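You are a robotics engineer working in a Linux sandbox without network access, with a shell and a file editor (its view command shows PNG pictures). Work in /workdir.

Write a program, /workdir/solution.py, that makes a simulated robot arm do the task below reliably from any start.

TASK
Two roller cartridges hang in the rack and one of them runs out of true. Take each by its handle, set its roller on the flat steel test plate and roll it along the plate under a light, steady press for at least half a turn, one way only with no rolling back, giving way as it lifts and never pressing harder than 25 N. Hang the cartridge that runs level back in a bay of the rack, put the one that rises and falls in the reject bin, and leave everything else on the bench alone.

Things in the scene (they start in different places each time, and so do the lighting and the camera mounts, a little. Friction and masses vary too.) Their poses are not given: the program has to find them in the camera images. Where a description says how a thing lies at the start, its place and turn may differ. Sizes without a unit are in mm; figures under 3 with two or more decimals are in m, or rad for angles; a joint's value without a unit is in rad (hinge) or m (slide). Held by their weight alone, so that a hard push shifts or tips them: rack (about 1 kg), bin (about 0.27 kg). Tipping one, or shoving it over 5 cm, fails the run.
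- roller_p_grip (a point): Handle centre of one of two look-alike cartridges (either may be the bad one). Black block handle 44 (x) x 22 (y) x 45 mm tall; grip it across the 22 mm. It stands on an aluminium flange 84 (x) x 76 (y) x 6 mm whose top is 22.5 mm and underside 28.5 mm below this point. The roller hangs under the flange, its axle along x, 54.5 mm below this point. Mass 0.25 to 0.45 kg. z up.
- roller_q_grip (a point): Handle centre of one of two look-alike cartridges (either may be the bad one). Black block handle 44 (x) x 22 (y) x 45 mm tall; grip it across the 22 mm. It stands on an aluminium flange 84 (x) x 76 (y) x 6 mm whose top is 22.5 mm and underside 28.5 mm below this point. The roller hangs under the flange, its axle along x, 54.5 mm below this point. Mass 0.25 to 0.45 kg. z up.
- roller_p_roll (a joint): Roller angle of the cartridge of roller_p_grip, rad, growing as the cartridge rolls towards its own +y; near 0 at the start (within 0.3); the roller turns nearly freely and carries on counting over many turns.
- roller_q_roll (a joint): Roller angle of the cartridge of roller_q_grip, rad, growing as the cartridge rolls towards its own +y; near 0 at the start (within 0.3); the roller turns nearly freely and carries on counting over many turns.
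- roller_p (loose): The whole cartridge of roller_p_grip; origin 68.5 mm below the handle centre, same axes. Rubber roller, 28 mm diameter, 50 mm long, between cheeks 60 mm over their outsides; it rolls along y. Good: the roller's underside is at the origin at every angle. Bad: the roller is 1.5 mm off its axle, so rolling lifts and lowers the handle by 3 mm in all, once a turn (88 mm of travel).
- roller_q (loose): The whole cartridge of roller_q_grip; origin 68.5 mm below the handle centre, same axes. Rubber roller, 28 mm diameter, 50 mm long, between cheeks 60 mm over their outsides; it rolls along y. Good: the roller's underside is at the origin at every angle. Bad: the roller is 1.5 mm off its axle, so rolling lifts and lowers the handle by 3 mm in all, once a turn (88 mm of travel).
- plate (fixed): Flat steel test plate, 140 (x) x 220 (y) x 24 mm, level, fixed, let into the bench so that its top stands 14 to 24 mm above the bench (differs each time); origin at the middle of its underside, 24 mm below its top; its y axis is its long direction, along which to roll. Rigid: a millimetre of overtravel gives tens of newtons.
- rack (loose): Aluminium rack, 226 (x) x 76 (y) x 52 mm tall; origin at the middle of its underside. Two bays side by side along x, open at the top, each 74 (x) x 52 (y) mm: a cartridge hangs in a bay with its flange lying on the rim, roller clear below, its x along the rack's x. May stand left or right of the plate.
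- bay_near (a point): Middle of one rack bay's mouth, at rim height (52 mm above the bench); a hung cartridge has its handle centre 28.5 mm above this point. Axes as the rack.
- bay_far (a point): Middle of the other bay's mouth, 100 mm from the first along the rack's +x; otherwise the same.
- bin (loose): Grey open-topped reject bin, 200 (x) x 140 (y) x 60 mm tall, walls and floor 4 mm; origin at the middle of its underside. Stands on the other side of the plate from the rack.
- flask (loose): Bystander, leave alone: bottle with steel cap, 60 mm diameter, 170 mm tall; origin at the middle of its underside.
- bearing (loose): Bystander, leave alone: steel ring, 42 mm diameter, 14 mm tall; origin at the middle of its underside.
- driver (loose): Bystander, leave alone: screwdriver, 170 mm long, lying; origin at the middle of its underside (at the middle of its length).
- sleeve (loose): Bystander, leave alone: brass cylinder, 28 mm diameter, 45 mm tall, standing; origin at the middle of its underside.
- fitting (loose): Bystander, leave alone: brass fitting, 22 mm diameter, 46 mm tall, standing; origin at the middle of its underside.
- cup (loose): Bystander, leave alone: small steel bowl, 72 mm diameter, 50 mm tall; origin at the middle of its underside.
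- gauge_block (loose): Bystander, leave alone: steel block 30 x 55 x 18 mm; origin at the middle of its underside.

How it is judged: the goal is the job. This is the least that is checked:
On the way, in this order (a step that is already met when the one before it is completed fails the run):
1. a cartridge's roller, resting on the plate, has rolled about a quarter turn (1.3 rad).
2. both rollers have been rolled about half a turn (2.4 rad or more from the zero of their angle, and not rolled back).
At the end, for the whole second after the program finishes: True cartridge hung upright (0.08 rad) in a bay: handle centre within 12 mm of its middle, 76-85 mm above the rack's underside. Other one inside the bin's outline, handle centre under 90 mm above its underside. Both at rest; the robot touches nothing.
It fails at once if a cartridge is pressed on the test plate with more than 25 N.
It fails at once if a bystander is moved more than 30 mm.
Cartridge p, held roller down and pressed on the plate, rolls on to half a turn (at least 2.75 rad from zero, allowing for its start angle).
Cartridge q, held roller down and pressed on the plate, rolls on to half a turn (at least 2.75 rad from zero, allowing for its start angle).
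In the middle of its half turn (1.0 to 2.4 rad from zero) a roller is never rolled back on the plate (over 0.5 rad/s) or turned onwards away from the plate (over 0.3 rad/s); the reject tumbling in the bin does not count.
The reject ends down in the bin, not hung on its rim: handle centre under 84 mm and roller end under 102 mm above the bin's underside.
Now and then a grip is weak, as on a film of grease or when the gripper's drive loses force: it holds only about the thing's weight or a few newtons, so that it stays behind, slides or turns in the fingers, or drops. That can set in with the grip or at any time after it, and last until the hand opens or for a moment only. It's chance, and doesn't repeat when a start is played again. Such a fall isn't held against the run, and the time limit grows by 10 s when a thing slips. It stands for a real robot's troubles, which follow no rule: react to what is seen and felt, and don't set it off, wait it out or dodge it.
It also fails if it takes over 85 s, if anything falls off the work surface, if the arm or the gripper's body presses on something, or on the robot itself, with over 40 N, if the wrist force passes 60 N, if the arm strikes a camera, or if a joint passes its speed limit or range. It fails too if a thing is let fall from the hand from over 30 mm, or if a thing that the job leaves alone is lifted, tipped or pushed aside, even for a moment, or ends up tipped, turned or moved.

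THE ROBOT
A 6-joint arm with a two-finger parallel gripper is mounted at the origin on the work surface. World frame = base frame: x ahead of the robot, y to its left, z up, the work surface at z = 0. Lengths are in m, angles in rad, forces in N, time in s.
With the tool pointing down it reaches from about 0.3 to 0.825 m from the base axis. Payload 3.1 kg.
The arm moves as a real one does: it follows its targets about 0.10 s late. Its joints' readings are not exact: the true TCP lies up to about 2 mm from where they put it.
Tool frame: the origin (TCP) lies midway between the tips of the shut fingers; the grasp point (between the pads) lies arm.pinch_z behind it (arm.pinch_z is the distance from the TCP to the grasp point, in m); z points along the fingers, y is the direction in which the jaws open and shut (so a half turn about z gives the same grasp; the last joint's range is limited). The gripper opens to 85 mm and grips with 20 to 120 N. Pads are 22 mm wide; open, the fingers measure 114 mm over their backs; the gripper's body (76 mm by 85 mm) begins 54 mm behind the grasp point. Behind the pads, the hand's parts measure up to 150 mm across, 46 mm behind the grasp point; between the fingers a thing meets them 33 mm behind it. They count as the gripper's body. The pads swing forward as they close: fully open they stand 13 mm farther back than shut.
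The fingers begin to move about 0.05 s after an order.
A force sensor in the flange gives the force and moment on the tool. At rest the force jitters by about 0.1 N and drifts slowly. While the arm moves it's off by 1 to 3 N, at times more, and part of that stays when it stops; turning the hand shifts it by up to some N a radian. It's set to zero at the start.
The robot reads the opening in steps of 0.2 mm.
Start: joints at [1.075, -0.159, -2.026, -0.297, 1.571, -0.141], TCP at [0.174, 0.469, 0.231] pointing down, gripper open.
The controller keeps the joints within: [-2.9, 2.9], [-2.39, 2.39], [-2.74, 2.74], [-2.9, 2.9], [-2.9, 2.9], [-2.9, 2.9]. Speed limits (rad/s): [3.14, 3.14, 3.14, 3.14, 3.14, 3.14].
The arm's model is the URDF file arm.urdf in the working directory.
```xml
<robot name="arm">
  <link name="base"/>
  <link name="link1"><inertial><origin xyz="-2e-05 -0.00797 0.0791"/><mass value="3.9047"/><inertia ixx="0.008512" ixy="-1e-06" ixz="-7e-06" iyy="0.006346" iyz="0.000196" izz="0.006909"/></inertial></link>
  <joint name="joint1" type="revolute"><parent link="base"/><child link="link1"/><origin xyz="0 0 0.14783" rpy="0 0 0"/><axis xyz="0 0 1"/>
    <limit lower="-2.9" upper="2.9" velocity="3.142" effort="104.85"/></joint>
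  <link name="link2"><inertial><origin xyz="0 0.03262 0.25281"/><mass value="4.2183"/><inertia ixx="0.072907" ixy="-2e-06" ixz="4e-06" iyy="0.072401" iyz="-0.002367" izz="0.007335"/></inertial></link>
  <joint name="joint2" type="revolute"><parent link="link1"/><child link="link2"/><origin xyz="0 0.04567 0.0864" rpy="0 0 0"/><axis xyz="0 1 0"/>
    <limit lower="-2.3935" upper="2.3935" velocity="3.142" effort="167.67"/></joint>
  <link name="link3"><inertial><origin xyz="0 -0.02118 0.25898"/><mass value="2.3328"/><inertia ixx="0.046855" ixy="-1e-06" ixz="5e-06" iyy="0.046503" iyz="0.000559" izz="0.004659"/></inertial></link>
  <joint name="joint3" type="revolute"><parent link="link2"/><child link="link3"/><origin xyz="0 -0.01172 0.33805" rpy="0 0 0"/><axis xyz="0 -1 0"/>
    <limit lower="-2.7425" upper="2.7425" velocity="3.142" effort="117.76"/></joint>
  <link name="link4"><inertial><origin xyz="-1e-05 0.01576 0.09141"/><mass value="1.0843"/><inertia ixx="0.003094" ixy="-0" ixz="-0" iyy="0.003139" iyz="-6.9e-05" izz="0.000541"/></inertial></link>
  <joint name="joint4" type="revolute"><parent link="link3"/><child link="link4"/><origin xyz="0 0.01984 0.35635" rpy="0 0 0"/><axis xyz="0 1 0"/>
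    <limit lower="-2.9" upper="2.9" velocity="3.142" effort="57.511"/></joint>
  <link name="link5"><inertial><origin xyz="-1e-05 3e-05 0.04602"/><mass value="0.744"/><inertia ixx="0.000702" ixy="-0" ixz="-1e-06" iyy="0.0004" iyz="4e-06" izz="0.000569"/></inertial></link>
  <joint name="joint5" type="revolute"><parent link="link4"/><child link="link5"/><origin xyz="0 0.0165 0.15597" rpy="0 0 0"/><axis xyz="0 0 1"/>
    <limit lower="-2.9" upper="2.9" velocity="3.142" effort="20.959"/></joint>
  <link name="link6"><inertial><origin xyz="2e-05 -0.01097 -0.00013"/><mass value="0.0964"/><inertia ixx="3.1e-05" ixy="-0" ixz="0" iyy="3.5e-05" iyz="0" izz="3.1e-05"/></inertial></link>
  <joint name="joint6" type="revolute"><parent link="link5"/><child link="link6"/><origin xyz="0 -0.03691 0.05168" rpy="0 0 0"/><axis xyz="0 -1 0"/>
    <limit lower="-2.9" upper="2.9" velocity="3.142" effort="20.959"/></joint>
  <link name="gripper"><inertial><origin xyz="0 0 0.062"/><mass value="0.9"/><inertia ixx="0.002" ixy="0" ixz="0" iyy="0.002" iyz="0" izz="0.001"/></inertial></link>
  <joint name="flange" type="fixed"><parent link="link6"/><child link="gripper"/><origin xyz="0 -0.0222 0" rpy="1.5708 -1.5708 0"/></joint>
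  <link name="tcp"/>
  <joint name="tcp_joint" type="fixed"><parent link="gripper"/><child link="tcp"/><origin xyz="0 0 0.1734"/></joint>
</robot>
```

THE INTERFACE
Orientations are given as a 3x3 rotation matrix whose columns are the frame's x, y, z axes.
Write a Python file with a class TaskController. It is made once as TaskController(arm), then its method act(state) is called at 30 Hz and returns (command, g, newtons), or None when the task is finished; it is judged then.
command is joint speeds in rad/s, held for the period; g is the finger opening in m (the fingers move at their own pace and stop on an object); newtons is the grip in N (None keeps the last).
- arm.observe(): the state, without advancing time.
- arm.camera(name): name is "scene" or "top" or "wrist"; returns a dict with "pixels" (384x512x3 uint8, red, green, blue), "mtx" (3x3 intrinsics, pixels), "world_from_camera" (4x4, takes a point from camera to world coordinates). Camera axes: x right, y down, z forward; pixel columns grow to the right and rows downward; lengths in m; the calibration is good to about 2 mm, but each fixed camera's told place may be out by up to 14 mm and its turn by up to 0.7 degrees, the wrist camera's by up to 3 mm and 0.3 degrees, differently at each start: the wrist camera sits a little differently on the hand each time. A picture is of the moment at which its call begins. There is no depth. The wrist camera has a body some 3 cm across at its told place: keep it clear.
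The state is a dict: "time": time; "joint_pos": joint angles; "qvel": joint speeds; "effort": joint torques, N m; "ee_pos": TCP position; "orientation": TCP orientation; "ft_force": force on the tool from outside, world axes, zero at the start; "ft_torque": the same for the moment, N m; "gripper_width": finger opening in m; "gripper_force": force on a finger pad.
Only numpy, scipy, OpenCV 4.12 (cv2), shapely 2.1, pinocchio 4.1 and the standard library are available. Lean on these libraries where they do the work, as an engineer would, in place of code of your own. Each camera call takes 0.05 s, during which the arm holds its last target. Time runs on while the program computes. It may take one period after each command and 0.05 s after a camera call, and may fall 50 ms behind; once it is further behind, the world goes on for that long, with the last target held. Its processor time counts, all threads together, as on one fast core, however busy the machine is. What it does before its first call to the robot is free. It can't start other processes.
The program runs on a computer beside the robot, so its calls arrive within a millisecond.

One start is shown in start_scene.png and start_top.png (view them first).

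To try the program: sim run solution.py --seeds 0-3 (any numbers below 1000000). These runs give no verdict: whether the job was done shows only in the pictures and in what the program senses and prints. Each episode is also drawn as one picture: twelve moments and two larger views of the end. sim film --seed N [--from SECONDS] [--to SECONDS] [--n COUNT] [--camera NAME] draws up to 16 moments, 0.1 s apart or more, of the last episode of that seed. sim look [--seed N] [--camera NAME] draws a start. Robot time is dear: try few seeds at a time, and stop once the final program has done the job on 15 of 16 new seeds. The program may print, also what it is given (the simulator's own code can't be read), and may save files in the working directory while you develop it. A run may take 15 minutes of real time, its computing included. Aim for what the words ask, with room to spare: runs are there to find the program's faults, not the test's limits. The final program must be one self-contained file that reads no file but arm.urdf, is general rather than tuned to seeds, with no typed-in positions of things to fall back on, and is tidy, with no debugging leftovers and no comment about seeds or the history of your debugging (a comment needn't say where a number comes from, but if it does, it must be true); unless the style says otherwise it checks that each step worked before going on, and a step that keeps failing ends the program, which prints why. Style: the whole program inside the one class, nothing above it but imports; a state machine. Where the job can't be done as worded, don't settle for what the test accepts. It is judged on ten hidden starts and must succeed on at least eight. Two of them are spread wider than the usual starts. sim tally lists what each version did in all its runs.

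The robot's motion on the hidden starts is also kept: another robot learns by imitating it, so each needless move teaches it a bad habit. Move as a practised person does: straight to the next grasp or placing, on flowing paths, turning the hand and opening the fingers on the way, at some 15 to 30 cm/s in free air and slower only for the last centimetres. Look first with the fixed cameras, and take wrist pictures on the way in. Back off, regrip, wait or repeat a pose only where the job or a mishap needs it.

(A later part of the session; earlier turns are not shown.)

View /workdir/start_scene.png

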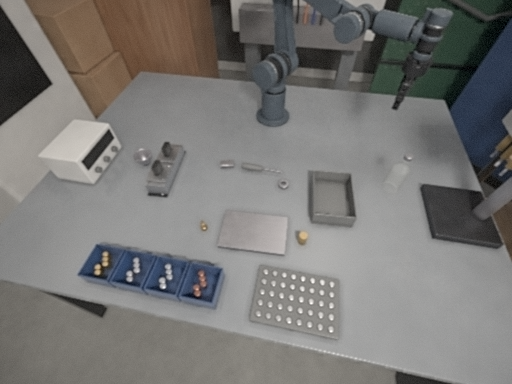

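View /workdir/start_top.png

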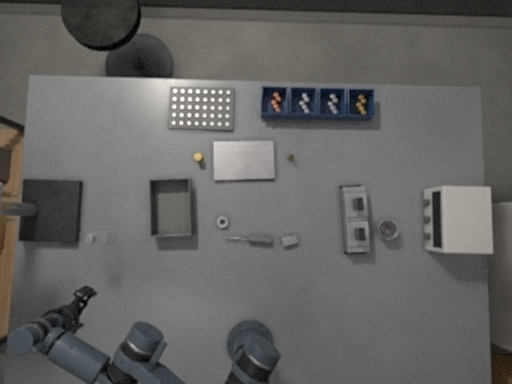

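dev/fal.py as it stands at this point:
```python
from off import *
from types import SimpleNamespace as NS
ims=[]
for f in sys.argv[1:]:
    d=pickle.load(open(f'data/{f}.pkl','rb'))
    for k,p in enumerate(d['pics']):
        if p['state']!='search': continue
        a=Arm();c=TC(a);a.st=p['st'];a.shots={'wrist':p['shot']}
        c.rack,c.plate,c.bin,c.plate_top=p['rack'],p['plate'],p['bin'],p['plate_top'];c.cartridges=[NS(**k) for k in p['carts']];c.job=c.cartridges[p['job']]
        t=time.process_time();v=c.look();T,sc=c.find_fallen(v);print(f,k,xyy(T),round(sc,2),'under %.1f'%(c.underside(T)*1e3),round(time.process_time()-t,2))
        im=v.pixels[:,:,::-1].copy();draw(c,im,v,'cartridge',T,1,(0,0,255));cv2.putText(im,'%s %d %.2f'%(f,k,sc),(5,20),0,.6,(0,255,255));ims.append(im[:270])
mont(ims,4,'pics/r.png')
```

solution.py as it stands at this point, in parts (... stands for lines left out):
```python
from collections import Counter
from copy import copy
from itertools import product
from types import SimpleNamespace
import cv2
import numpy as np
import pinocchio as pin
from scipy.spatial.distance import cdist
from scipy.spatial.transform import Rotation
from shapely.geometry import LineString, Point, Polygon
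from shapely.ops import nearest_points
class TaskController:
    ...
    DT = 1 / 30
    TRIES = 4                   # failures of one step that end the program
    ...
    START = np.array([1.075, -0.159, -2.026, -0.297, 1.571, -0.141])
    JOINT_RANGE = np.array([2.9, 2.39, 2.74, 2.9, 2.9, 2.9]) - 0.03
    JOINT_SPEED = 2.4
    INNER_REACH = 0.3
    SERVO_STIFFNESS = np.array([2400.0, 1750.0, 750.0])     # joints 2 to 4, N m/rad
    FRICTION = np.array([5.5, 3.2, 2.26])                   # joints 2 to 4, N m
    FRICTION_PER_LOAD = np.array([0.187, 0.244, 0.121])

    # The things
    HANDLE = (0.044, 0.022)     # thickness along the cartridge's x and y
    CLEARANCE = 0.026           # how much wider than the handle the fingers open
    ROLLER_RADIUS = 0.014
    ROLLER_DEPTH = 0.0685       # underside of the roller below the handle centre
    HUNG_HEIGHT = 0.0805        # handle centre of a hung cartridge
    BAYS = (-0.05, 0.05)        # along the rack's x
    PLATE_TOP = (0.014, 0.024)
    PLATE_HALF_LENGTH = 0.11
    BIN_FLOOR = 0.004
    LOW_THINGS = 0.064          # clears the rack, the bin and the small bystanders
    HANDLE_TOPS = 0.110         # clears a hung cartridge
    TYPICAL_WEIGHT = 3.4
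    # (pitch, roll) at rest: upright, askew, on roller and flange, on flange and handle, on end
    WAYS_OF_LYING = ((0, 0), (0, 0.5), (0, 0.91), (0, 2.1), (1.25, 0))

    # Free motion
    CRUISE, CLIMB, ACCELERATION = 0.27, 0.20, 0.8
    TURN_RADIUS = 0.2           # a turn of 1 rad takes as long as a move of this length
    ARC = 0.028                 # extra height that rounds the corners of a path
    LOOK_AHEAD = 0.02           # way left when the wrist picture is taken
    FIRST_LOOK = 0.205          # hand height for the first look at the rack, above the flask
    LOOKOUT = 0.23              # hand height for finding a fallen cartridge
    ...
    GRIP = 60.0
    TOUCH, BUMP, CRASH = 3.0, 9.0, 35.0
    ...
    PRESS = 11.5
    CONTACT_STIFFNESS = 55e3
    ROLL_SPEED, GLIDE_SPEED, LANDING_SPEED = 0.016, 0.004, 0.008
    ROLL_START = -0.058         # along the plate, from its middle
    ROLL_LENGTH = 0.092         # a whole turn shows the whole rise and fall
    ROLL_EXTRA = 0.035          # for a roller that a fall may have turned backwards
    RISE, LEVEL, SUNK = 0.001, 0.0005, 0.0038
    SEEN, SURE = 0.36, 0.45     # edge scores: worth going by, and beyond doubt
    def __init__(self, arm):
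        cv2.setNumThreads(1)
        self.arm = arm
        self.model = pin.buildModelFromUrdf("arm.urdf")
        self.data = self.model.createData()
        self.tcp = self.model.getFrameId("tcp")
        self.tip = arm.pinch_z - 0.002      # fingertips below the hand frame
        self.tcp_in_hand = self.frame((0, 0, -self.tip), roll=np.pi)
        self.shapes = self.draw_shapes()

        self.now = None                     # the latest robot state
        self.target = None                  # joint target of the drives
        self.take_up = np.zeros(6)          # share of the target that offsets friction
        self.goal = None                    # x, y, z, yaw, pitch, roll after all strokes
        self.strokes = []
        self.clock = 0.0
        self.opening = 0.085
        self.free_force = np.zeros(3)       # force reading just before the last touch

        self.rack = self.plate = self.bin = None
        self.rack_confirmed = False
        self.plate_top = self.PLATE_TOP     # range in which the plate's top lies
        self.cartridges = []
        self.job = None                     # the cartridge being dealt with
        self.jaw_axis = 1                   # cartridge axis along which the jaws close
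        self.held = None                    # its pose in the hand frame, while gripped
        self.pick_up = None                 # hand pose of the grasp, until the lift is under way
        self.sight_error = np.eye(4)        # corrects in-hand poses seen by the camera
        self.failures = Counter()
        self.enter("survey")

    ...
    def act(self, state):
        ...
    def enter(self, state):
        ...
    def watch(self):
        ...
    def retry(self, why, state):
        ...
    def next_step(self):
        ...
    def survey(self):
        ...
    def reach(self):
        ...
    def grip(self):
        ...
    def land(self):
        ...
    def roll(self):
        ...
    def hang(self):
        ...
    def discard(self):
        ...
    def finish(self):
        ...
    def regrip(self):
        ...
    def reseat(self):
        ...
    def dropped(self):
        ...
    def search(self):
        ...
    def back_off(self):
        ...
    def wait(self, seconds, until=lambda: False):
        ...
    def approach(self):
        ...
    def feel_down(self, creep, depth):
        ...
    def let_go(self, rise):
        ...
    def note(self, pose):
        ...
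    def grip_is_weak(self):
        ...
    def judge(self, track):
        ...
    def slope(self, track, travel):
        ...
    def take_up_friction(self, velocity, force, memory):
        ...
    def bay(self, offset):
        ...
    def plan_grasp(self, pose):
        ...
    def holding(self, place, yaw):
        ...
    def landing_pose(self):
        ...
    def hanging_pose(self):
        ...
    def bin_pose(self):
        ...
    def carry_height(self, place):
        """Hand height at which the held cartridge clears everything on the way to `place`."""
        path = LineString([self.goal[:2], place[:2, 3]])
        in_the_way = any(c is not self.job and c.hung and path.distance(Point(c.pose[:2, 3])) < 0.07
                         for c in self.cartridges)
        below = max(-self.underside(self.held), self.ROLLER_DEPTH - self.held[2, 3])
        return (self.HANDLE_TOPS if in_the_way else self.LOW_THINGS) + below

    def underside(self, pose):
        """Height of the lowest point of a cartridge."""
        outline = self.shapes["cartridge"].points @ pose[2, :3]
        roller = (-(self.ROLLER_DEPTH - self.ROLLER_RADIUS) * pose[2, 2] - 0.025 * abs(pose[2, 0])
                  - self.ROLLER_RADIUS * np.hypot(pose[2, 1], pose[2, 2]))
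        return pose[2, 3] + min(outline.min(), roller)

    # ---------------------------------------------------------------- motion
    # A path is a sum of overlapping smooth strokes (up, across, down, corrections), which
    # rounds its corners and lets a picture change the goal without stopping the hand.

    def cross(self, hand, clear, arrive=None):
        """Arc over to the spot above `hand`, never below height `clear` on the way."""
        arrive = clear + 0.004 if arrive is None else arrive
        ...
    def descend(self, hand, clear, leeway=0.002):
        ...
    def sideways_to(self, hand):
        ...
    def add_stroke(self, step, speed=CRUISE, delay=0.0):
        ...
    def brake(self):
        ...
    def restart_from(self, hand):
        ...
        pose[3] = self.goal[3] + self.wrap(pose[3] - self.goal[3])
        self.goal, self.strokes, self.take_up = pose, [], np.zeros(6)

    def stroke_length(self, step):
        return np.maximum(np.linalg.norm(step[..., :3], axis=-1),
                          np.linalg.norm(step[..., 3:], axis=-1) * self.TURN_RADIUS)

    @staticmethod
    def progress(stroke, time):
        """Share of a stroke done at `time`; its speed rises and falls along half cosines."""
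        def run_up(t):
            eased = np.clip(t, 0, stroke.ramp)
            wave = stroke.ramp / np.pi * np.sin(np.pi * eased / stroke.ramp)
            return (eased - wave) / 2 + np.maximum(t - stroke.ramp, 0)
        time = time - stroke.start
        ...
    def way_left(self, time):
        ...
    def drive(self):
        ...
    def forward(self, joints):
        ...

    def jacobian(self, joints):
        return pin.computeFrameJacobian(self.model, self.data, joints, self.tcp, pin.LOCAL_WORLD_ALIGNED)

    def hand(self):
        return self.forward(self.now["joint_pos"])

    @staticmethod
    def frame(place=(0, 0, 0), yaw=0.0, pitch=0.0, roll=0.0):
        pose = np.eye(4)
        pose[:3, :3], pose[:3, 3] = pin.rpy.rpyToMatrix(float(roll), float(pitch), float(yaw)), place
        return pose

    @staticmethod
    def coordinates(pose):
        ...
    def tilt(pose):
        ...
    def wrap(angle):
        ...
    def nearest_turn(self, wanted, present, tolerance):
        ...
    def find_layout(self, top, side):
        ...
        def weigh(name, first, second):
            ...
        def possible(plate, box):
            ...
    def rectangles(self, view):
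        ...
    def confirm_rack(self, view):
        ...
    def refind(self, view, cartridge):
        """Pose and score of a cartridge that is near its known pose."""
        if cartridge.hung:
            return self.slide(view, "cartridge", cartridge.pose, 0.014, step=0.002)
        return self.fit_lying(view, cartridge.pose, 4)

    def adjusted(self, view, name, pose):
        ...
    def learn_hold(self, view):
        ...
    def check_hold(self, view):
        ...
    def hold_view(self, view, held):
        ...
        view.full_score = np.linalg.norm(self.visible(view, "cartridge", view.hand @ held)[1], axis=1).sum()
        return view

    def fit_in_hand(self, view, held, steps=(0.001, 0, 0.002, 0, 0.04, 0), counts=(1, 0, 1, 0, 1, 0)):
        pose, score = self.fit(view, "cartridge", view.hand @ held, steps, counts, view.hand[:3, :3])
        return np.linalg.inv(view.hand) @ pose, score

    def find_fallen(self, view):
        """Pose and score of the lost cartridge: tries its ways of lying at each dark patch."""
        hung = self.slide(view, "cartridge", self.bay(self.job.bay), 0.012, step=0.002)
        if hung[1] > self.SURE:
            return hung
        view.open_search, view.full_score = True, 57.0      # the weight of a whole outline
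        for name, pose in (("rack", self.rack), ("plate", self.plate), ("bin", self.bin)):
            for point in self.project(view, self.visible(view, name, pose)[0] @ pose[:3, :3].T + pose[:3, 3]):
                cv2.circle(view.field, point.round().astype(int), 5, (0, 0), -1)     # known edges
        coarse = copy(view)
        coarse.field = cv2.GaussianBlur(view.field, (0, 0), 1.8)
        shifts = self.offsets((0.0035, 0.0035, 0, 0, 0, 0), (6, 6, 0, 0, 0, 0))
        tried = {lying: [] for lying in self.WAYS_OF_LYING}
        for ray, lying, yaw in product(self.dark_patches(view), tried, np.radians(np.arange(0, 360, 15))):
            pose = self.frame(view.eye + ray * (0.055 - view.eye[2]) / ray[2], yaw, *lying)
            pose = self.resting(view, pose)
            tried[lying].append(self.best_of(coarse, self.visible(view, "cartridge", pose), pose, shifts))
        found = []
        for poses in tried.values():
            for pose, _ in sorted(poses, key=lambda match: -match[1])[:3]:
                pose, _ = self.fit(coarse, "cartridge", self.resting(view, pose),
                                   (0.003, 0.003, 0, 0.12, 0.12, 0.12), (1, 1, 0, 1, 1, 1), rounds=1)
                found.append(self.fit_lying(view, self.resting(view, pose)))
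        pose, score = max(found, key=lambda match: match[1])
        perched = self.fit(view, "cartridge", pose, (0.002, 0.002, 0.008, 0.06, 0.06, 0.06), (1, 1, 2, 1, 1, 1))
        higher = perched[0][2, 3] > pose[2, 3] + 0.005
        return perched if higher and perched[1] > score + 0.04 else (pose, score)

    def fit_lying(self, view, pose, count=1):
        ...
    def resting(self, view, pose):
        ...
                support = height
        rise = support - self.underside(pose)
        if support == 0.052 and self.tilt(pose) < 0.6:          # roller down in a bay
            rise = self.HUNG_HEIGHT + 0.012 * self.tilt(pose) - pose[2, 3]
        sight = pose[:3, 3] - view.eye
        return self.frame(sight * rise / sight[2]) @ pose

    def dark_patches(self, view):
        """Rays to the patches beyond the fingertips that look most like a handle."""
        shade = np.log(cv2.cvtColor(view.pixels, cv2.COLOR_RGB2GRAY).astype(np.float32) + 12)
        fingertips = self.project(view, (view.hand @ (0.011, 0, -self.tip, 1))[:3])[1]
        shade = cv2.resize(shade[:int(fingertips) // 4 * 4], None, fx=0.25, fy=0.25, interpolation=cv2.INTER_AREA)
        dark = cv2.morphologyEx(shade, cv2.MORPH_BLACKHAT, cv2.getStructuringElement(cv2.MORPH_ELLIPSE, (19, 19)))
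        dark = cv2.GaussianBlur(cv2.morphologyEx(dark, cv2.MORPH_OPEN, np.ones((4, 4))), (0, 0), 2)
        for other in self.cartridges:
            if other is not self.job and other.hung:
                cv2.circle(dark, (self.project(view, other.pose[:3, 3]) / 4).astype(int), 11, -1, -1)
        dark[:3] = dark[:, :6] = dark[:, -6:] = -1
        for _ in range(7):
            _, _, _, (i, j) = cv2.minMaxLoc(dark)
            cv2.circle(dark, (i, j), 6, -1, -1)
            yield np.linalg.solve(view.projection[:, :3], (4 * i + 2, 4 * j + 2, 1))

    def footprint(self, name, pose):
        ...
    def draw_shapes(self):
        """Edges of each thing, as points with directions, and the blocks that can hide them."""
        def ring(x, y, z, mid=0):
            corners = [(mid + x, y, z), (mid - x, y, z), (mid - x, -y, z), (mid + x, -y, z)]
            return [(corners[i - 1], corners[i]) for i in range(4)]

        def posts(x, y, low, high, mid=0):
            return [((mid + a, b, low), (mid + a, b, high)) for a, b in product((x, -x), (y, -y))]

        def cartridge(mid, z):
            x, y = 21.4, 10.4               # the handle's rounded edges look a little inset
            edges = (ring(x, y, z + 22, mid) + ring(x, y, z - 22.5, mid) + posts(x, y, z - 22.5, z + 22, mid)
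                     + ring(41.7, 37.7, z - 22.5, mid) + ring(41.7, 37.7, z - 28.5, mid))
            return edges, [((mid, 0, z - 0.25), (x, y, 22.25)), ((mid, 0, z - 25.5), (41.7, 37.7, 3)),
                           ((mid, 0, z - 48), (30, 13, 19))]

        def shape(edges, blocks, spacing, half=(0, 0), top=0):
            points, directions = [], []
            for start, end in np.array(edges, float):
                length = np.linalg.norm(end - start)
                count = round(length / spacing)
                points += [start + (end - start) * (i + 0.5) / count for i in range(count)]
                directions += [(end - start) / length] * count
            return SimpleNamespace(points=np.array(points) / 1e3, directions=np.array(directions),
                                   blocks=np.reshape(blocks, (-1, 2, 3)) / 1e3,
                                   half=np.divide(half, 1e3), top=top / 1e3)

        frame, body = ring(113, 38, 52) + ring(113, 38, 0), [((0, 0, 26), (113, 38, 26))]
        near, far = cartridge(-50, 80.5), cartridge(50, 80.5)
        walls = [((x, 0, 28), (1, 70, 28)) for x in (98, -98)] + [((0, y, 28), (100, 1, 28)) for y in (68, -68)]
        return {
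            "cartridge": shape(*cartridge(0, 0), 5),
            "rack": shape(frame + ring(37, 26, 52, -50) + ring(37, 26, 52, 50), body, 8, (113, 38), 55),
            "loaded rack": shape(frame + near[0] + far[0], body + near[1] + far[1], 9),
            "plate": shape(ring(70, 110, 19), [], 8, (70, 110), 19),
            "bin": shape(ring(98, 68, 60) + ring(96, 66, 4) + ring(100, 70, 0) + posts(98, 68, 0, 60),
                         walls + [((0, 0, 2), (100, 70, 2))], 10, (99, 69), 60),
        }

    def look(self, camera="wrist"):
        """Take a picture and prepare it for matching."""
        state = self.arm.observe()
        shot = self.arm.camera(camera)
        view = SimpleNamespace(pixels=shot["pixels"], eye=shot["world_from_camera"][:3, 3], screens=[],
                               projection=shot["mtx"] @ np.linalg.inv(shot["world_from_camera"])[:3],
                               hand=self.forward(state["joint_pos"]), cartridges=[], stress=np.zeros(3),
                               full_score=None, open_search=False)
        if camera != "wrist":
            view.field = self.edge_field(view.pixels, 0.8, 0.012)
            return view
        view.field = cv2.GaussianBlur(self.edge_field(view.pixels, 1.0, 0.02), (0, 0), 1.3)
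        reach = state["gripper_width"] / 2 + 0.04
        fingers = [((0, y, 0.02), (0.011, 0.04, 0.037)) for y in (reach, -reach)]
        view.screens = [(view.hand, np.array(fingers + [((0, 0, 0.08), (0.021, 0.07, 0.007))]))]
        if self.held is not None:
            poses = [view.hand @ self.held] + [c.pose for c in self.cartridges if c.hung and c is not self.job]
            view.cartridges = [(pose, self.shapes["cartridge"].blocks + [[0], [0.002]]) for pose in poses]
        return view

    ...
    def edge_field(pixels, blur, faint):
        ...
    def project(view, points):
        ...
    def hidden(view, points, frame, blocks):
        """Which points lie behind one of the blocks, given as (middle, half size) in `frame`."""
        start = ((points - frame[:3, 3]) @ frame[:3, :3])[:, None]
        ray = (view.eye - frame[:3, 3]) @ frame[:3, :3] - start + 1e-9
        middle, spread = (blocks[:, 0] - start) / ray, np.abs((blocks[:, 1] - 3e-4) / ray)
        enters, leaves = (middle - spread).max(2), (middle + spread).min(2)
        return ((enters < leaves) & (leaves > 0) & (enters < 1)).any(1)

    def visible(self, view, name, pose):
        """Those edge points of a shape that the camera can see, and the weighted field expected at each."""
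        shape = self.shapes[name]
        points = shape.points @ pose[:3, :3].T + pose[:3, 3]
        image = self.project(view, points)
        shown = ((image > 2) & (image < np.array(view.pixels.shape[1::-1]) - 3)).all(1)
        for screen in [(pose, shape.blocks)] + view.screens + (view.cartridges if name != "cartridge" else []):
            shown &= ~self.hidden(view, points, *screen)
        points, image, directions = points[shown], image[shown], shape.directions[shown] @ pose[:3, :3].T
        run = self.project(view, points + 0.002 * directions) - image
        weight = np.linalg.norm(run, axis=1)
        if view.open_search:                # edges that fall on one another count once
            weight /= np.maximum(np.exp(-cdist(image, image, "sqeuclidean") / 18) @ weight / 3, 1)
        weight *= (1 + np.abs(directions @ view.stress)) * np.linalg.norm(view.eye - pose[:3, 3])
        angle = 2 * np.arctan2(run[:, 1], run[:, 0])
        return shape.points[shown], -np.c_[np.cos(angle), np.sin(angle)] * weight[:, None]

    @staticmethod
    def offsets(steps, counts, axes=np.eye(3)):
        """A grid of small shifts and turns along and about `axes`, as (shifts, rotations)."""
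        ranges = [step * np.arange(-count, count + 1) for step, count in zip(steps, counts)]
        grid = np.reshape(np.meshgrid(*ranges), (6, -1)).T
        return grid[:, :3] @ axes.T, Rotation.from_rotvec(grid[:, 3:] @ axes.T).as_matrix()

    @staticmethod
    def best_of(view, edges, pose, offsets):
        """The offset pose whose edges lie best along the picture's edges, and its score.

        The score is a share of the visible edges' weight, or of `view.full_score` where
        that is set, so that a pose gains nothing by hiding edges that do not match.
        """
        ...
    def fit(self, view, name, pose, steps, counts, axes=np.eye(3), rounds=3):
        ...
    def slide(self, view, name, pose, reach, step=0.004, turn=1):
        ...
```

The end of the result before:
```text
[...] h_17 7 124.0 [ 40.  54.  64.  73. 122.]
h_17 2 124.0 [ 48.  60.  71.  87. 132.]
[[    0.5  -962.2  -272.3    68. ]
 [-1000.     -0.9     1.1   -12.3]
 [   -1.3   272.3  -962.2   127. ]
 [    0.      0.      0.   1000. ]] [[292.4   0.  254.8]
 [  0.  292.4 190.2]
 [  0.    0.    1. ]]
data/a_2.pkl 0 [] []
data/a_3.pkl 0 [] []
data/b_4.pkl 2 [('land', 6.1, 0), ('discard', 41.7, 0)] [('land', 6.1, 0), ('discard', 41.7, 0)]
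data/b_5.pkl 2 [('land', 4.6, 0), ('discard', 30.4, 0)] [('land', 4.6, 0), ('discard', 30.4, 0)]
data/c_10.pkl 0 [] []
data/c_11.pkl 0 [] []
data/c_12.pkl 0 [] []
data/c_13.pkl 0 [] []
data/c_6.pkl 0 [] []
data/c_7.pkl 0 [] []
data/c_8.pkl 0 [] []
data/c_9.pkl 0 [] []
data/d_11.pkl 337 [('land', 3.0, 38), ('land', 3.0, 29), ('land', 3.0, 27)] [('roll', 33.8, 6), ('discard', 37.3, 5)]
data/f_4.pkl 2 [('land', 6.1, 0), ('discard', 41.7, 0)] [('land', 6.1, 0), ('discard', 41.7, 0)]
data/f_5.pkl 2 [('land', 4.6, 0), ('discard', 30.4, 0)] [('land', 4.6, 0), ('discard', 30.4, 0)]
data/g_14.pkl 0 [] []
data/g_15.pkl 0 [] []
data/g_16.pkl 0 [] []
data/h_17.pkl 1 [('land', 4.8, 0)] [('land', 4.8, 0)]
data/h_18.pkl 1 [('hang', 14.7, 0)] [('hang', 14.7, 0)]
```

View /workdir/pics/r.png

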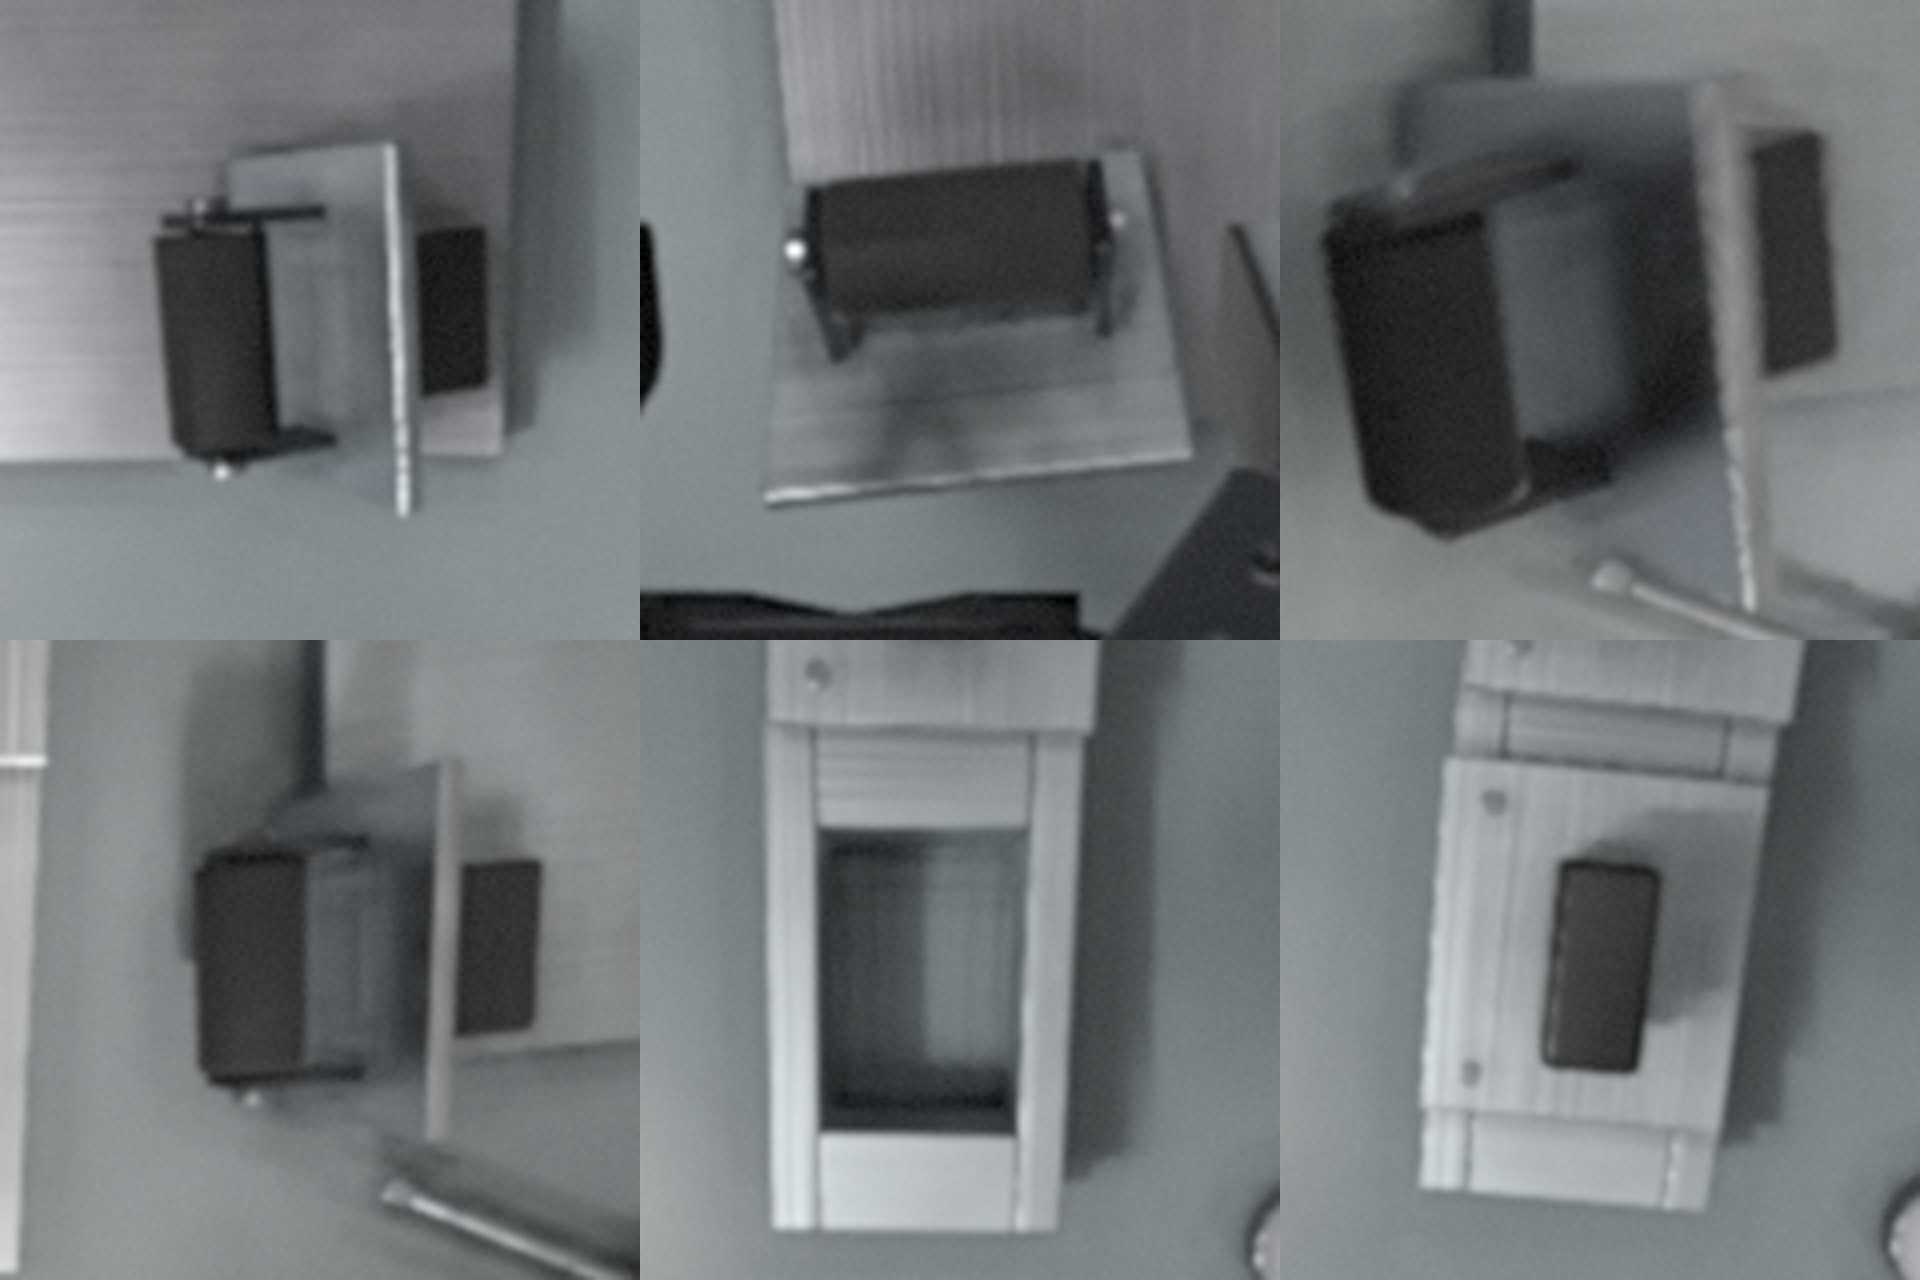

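```bash
cd /workdir && cp solution.py dev/v3.py && cat > dev/edit1.py <<'E'
s=open('solution.py').read()
def rep(a,b,n=1):
    global s
    assert s.count(a)==n,(a,s.count(a)); s=s.replace(a,b)
def between(a,b,new):
    global s
    i=s.index(a); j=s.index(b,i); s=s[:i]+new+s[j:]

rep('''    # (pitch, roll) at rest: upright, askew, on roller and flange, on flange and handle, on end
    WAYS_OF_LYING = ((0, 0), (0, 0.5), (0, 0.91), (0, 2.1), (1.25, 0))
''','''    ON_ITS_SIDE = 0.91          # tilt of a cartridge that lies on its roller and flange
    # (pitch, roll) at rest: upright, askew, on its side, propped up, roller uppermost, on end
    WAYS_OF_LYING = ((0, 0), (0, 0.5), (0, ON_ITS_SIDE), (0, 1.65), (0, 2.1), (1.25, 0))
''')
rep('''        return self.fit_lying(view, cartridge.pose, 4)
''','''        return self.fit_lying(self.fallen_view(view), cartridge.pose, 4)
''')
between('    def find_fallen(','    def dark_patches(','''    def fallen_view(self, view):
        """The view, set to score a cartridge lying anyhow, also by how dark its black parts look."""
        view = copy(view)
        view.shade = np.log(cv2.cvtColor(view.pixels, cv2.COLOR_RGB2GRAY).astype(np.float32) + 12)
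        darkness = np.median(view.shade[::4, ::4]) - cv2.GaussianBlur(view.shade, (0, 0), 1.5)
        view.field = np.dstack([view.field, np.clip((darkness - 0.35) / 0.3, -1, 1)])
        view.full_score = 65.0              # the weight of a whole outline
        return view

    def find_fallen(self, view):
        """Pose and score of the lost cartridge: tries its ways of lying at each dark patch."""
        view = self.fallen_view(view)
        hung = self.slide(view, "fallen", self.bay(self.job.bay), 0.008, step=0.002)
        for name, pose in (("rack", self.rack), ("plate", self.plate), ("bin", self.bin)):
            known = np.zeros(view.shade.shape, np.uint8)
            for point in self.project(view, self.visible(view, name, pose)[0] @ pose[:3, :3].T + pose[:3, 3]):
                cv2.circle(known, point.round().astype(int), 5, 1, -1)
            view.field[known > 0, :2] = 0
        coarse = copy(view)
        coarse.field = cv2.GaussianBlur(view.field, (0, 0), 1.8)
        shifts = self.offsets((0.0035, 0.0035, 0, 0, 0, 0), (6, 6, 0, 0, 0, 0))
        tried = {lying: [] for lying in self.WAYS_OF_LYING}
        for ray, lying, yaw in product(self.dark_patches(view), tried, np.radians(np.arange(0, 360, 15))):
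            pose = self.frame(view.eye + ray * (0.045 - view.eye[2]) / ray[2], yaw, *lying)
            pose = self.resting(view, pose)
            tried[lying].append(self.best_of(coarse, self.visible(view, "fallen", pose), pose, shifts))
        found = []
        for poses in tried.values():
            for pose, _ in sorted(poses, key=lambda match: -match[1])[:3]:
                for _ in range(2):
                    pose, _ = self.fit(coarse, "fallen", self.resting(view, pose),
                                       (0.003, 0.003, 0, 0.1, 0.1, 0.1), (1, 1, 0, 1, 1, 1), rounds=0)
                found.append(self.fit_lying(view, self.resting(view, pose)))
        pose, score = max(found, key=lambda match: match[1])
        print('   hung %.2f'%hung[1],[(round(self.tilt(p),2),round(k,2)) for p,k in sorted(found,key=lambda m:-m[1])[:7]])
        if hung[1] > max(self.SURE, score):
            return hung
        perched = self.fit(view, "fallen", pose, (0.002, 0.002, 0.008, 0.06, 0.06, 0.06), (1, 1, 2, 1, 1, 1))
        moved = abs(perched[0][2, 3] - pose[2, 3]) > 0.005
        return perched if moved and perched[1] > score + 0.04 else (pose, score)

    def fit_lying(self, view, pose, count=1):
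        return self.fit(view, "fallen", pose, (0.002, 0.002, 0, 0.05, 0.05, 0.05),
                        (count, count, 0, 0, 0, 0), rounds=2)

    def support(self, points):
        """Height of the bench, or of the plate, bin floor or rack on it, under each point."""
        heights = np.zeros(len(points))
        for name, thing, height in (("plate", self.plate, np.mean(self.plate_top)),
                                    ("bin", self.bin, self.BIN_FLOOR), ("rack", self.rack, self.RACK_TOP)):
            heights[(np.abs((points - thing[:3, 3]) @ thing[:3, :2]) < self.shapes[name].half - 0.003).all(1)] = height
        return heights

    def resting(self, view, pose):
        """`pose`, moved along the line of sight until the cartridge rests on what is under it."""
        for _ in range(2):
            points = self.extremes(pose)
            support = self.support(points)
            rise = (support - points[:, 2]).max()
            if support[-2:].min() == self.RACK_TOP and self.tilt(pose) < 0.6:      # roller down in a bay
                rise = self.HUNG_HEIGHT + 0.012 * self.tilt(pose) - pose[2, 3]
            sight = pose[:3, 3] - view.eye
            pose = self.frame(sight * rise / sight[2]) @ pose
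        return pose

''')
rep('''        shade = np.log(cv2.cvtColor(view.pixels, cv2.COLOR_RGB2GRAY).astype(np.float32) + 12)
        fingertips''','''        fingertips''')
rep("shade = cv2.resize(shade[:int","shade = cv2.resize(view.shade[:int")
rep('''    HUNG_HEIGHT = ''','''    RACK_TOP = 0.052
    HUNG_HEIGHT = ''')
between('    def underside(','    # ---------------------------------------------------------------- motion','''    def extremes(self, pose):
        """Points on which a cartridge can rest; the last two are the low ends of its roller."""
        down = -pose[2, :3] * (0, 1, 1)
        axle = np.array([(x, 0, self.ROLLER_RADIUS - self.ROLLER_DEPTH) for x in (0.025, -0.025)])
        roller = axle + self.ROLLER_RADIUS * down / max(np.linalg.norm(down), 1e-6)
        return np.r_[self.shapes["cartridge"].points, roller] @ pose[:3, :3].T + pose[:3, 3]

    def underside(self, pose):
        return self.extremes(pose)[:, 2].min()

''')
between('        def shape(edges','        frame, body','''        def shape(edges, blocks, spacing, half=(0, 0), top=0, spots=()):
            points, directions = list(spots), [(0, 0, 0)] * len(spots)
            for start, end in np.array(edges, float):
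                length = np.linalg.norm(end - start)
                count = round(length / spacing)
                points += [start + (end - start) * (i + 0.5) / count for i in range(count)]
                directions += [(end - start) / length] * count
            return SimpleNamespace(points=np.array(points) / 1e3, directions=np.array(directions),
                                   blocks=np.reshape(blocks, (-1, 2, 3)) / 1e3,
                                   half=np.divide(half, 1e3), top=top / 1e3)

''')
rep('''        return {
            "cartridge": shape(*cartridge(0, 0), 5),
''','''        edges, blocks = cartridge(0, 0)
        across = (-15, 0, 15)
        handle = [*product(across, (-5, 5), [22]), *product(across, (-10.4, 10.4), (-14, 0, 14))]
        return {
            "cartridge": shape(edges, blocks, 5),
            "fallen": shape(edges + posts(28.5, 9, -62, -28.5), blocks[:2], 5, spots=handle),
            "roller": shape([((-25, y, 0), (25, y, 0)) for y in (14, -14)], [], 5,
                            spots=list(product((-20, -7, 7, 20), (-8, 0, 8), [0]))),
''')
rep('''"""Edges of each thing, as points with directions, and the blocks that can hide them."""''',
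'''"""Each thing's edges (points with directions), black spots (without) and blocks that hide them."""''')
rep("full_score=None, open_search=False)","full_score=None)")
between('    def visible(','    @staticmethod\n    def offsets','''    def visible(self, view, name, pose):
        """Those points of a shape that the camera can see, and the weighted field expected at each."""
        shape = self.shapes[name]
        own, directions = shape.points, shape.directions
        if name == "fallen":                # its roller is a flat card that faces the camera
            axle = np.array([0, 0, self.ROLLER_RADIUS - self.ROLLER_DEPTH])
            _, y, z = (view.eye - pose[:3, 3]) @ pose[:3, :3] - axle
            card = self.shapes["roller"]
            own = np.r_[own, card.points @ self.frame(roll=np.arctan2(-y, z))[:3, :3].T + axle]
            directions = np.r_[directions, card.directions]
        points = own @ pose[:3, :3].T + pose[:3, 3]
        image = self.project(view, points)
        shown = ((image > 2) & (image < np.array(view.pixels.shape[1::-1]) - 3)).all(1)
        for screen in [(pose, shape.blocks)] + view.screens + (view.cartridges if name != "cartridge" else []):
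            shown &= ~self.hidden(view, points, *screen)
        points, image, directions = points[shown], image[shown], directions[shown] @ pose[:3, :3].T
        run = self.project(view, points + 0.002 * directions) - image
        weight = np.linalg.norm(run, axis=1)
        if name == "fallen":                # edges that fall on one another count once
            weight /= np.maximum(np.exp(-cdist(image, image, "sqeuclidean") / 18) @ weight / 3, 1)
        weight *= (1 + np.abs(directions @ view.stress)) * np.linalg.norm(view.eye - pose[:3, 3])
        angle = 2 * np.arctan2(run[:, 1], run[:, 0])
        expected = np.c_[-weight * np.cos(angle), -weight * np.sin(angle), 0.5 * ~directions.any(1)]
        return own[shown], expected[:, :view.field.shape[2]]

''')
open('solution.py','w').write(s)
E
python3 dev/edit1.py && sed -i "s/draw(c,im,v,'cartridge',T,1/draw(c,im,v,'fallen',T,1/" dev/fal.py && python3 dev/fal.py f_4 f_5 b_4 h_17 h_18
```

View /workdir/pics/r.png

```text
   hung 0.18 [(np.float64(0.91), 0.7), (np.float64(0.91), 0.7), (np.float64(0.91), 0.69), (np.float64(0.32), 0.44), (np.float64(0.32), 0.44), (np.float64(0.55), 0.4), (np.float64(0.39), 0.4)]
f_4 5 [ 569.7   -9.5   66.4 -167.2   -0.7   52. ] 0.7 under 18.6 1.87
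   hung 0.00 [(np.float64(0.95), 0.56), (np.float64(0.93), 0.54), (np.float64(0.93), 0.53), (np.float64(0.79), 0.46), (np.float64(0.78), 0.46), (np.float64(0.2), 0.39), (np.float64(0.53), 0.38)]
f_4 18 [507.6 230.2  37.4 172.2  -5.6  58.3] 0.61 under -13.2 1.84
   hung 0.15 [(np.float64(0.69), 0.6), (np.float64(0.68), 0.6), (np.float64(0.46), 0.54), (np.float64(0.46), 0.53), (np.float64(0.18), 0.47), (np.float64(0.18), 0.47), (np.float64(0.17), 0.46)]
f_5 4 [442.  103.7  55.5 -84.5   1.   39.6] 0.6 under -0.9 1.82
   hung 0.28 [(np.float64(0.74), 0.51), (np.float64(0.77), 0.49), (np.float64(0.77), 0.49), (np.float64(0.43), 0.47), (np.float64(0.44), 0.47), (np.float64(0.43), 0.46), (np.float64(0.28), 0.4)]
f_5 6 [443.4 104.5  57.4 -82.2  -3.6  42. ] 0.51 under 1.5 2.12
   hung 0.25 [(np.float64(0.62), 0.57), (np.float64(0.74), 0.57), (np.float64(0.63), 0.57), (np.float64(0.53), 0.56), (np.float64(0.43), 0.54), (np.float64(0.43), 0.53), (np.float64(0.28), 0.45)]
f_5 8 [442.  104.1  57.5 -83.6  -0.4  35.6] 0.57 under -1.0 2.18
   hung 0.00 [(np.float64(0.72), 0.53), (np.float64(1.44), 0.52), (np.float64(0.39), 0.47), (np.float64(0.46), 0.47), (np.float64(1.9), 0.46), (np.float64(1.9), 0.46), (np.float64(1.89), 0.45)]
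f_5 16 [ 616.2 -208.7   40.3 -179.8   -0.3   44.8] 0.58 under -12.5 2.0
   hung 0.18 [(np.float64(0.91), 0.7), (np.float64(0.91), 0.7), (np.float64(0.91), 0.69), (np.float64(0.32), 0.44), (np.float64(0.32), 0.44), (np.float64(0.55), 0.4), (np.float64(0.39), 0.4)]
b_4 5 [ 569.7   -9.5   66.4 -167.2   -0.7   52. ] 0.7 under 18.6 1.83
   hung 0.00 [(np.float64(0.95), 0.56), (np.float64(0.93), 0.54), (np.float64(0.93), 0.53), (np.float64(0.79), 0.46), (np.float64(0.78), 0.46), (np.float64(0.2), 0.39), (np.float64(0.53), 0.38)]
b_4 18 [507.6 230.2  37.4 172.2  -5.6  58.3] 0.61 under -13.2 1.96
   hung 0.16 [(np.float64(2.03), 0.65), (np.float64(1.98), 0.62), (np.float64(2.06), 0.42), (np.float64(1.38), 0.41), (np.float64(0.07), 0.41), (np.float64(0.05), 0.4), (np.float64(0.05), 0.4)]
h_17 5 [586.8 -15.8  34.1   4.3   1.4 120. ] 0.71 under 11.7 2.03
   hung 0.35 [(np.float64(1.84), 0.33), (np.float64(0.6), 0.32), (np.float64(0.61), 0.32), (np.float64(0.62), 0.32), (np.float64(1.87), 0.31), (np.float64(1.04), 0.31), (np.float64(1.92), 0.3)]
h_17 7 [552.4  49.3  51.5 -26.6   6.6 105.3] 0.33 under 16.8 1.66
   hung 0.28 [(np.float64(0.38), 0.44), (np.float64(1.74), 0.43), (np.float64(2.36), 0.42), (np.float64(0.95), 0.4), (np.float64(0.96), 0.4), (np.float64(1.5), 0.39), (np.float64(0.91), 0.37)]
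h_17 9 [ 565.9   95.8   85.4 -172.6    4.    21.5] 0.44 under 19.0 1.43
   hung 0.32 [(np.float64(2.09), 0.6), (np.float64(2.13), 0.59), (np.float64(2.18), 0.57), (np.float64(0.69), 0.56), (np.float64(0.69), 0.56), (np.float64(0.92), 0.51), (np.float64(0.93), 0.49)]
h_17 10 [591.5 -14.8  44.6   7.1  -3.5 119.7] 0.6 under 20.6 1.39
   hung 0.29 [(np.float64(0.65), 0.5), (np.float64(0.89), 0.48), (np.float64(2.15), 0.47), (np.float64(2.14), 0.47), (np.float64(0.95), 0.45), (np.float64(0.32), 0.44), (np.float64(0.79), 0.42)]
h_17 12 [576.9  20.4  74.7   3.7  -1.3  37.1] 0.5 under 16.7 1.56
   hung 0.25 [(np.float64(1.65), 0.58), (np.float64(1.65), 0.58), (np.float64(2.2), 0.5), (np.float64(2.19), 0.46), (np.float64(2.19), 0.46), (np.float64(1.67), 0.45), (np.float64(0.38), 0.4)]
h_18 7 [456.9  30.4  31.5   5.6  -0.  103.1] 0.73 under -0.1 1.38
   hung 0.24 [(np.float64(1.82), 0.67), (np.float64(1.82), 0.67), (np.float64(1.8), 0.67), (np.float64(1.8), 0.67), (np.float64(1.79), 0.66), (np.float64(2.22), 0.43), (np.float64(0.36), 0.4)]
h_18 8 [456.8  32.5  34.    5.7  -0.1 104.5] 0.67 under 3.0 1.39
   hung 0.24 [(np.float64(1.8), 0.63), (np.float64(1.73), 0.61), (np.float64(1.73), 0.6), (np.float64(2.27), 0.42), (np.float64(2.26), 0.41), (np.float64(2.26), 0.4), (np.float64(0.27), 0.39)]
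h_18 9 [457.3  31.6  33.3   6.4  -2.  103. ] 0.63 under 0.2 1.34
   hung 0.22 [(np.float64(1.73), 0.59), (np.float64(1.74), 0.59), (np.float64(2.24), 0.43), (np.float64(2.25), 0.43), (np.float64(2.25), 0.42), (np.float64(1.49), 0.4), (np.float64(0.27), 0.39)]
h_18 10 [457.6  29.6  33.2   5.4   1.3  99.3] 0.59 under -1.3 1.37
```

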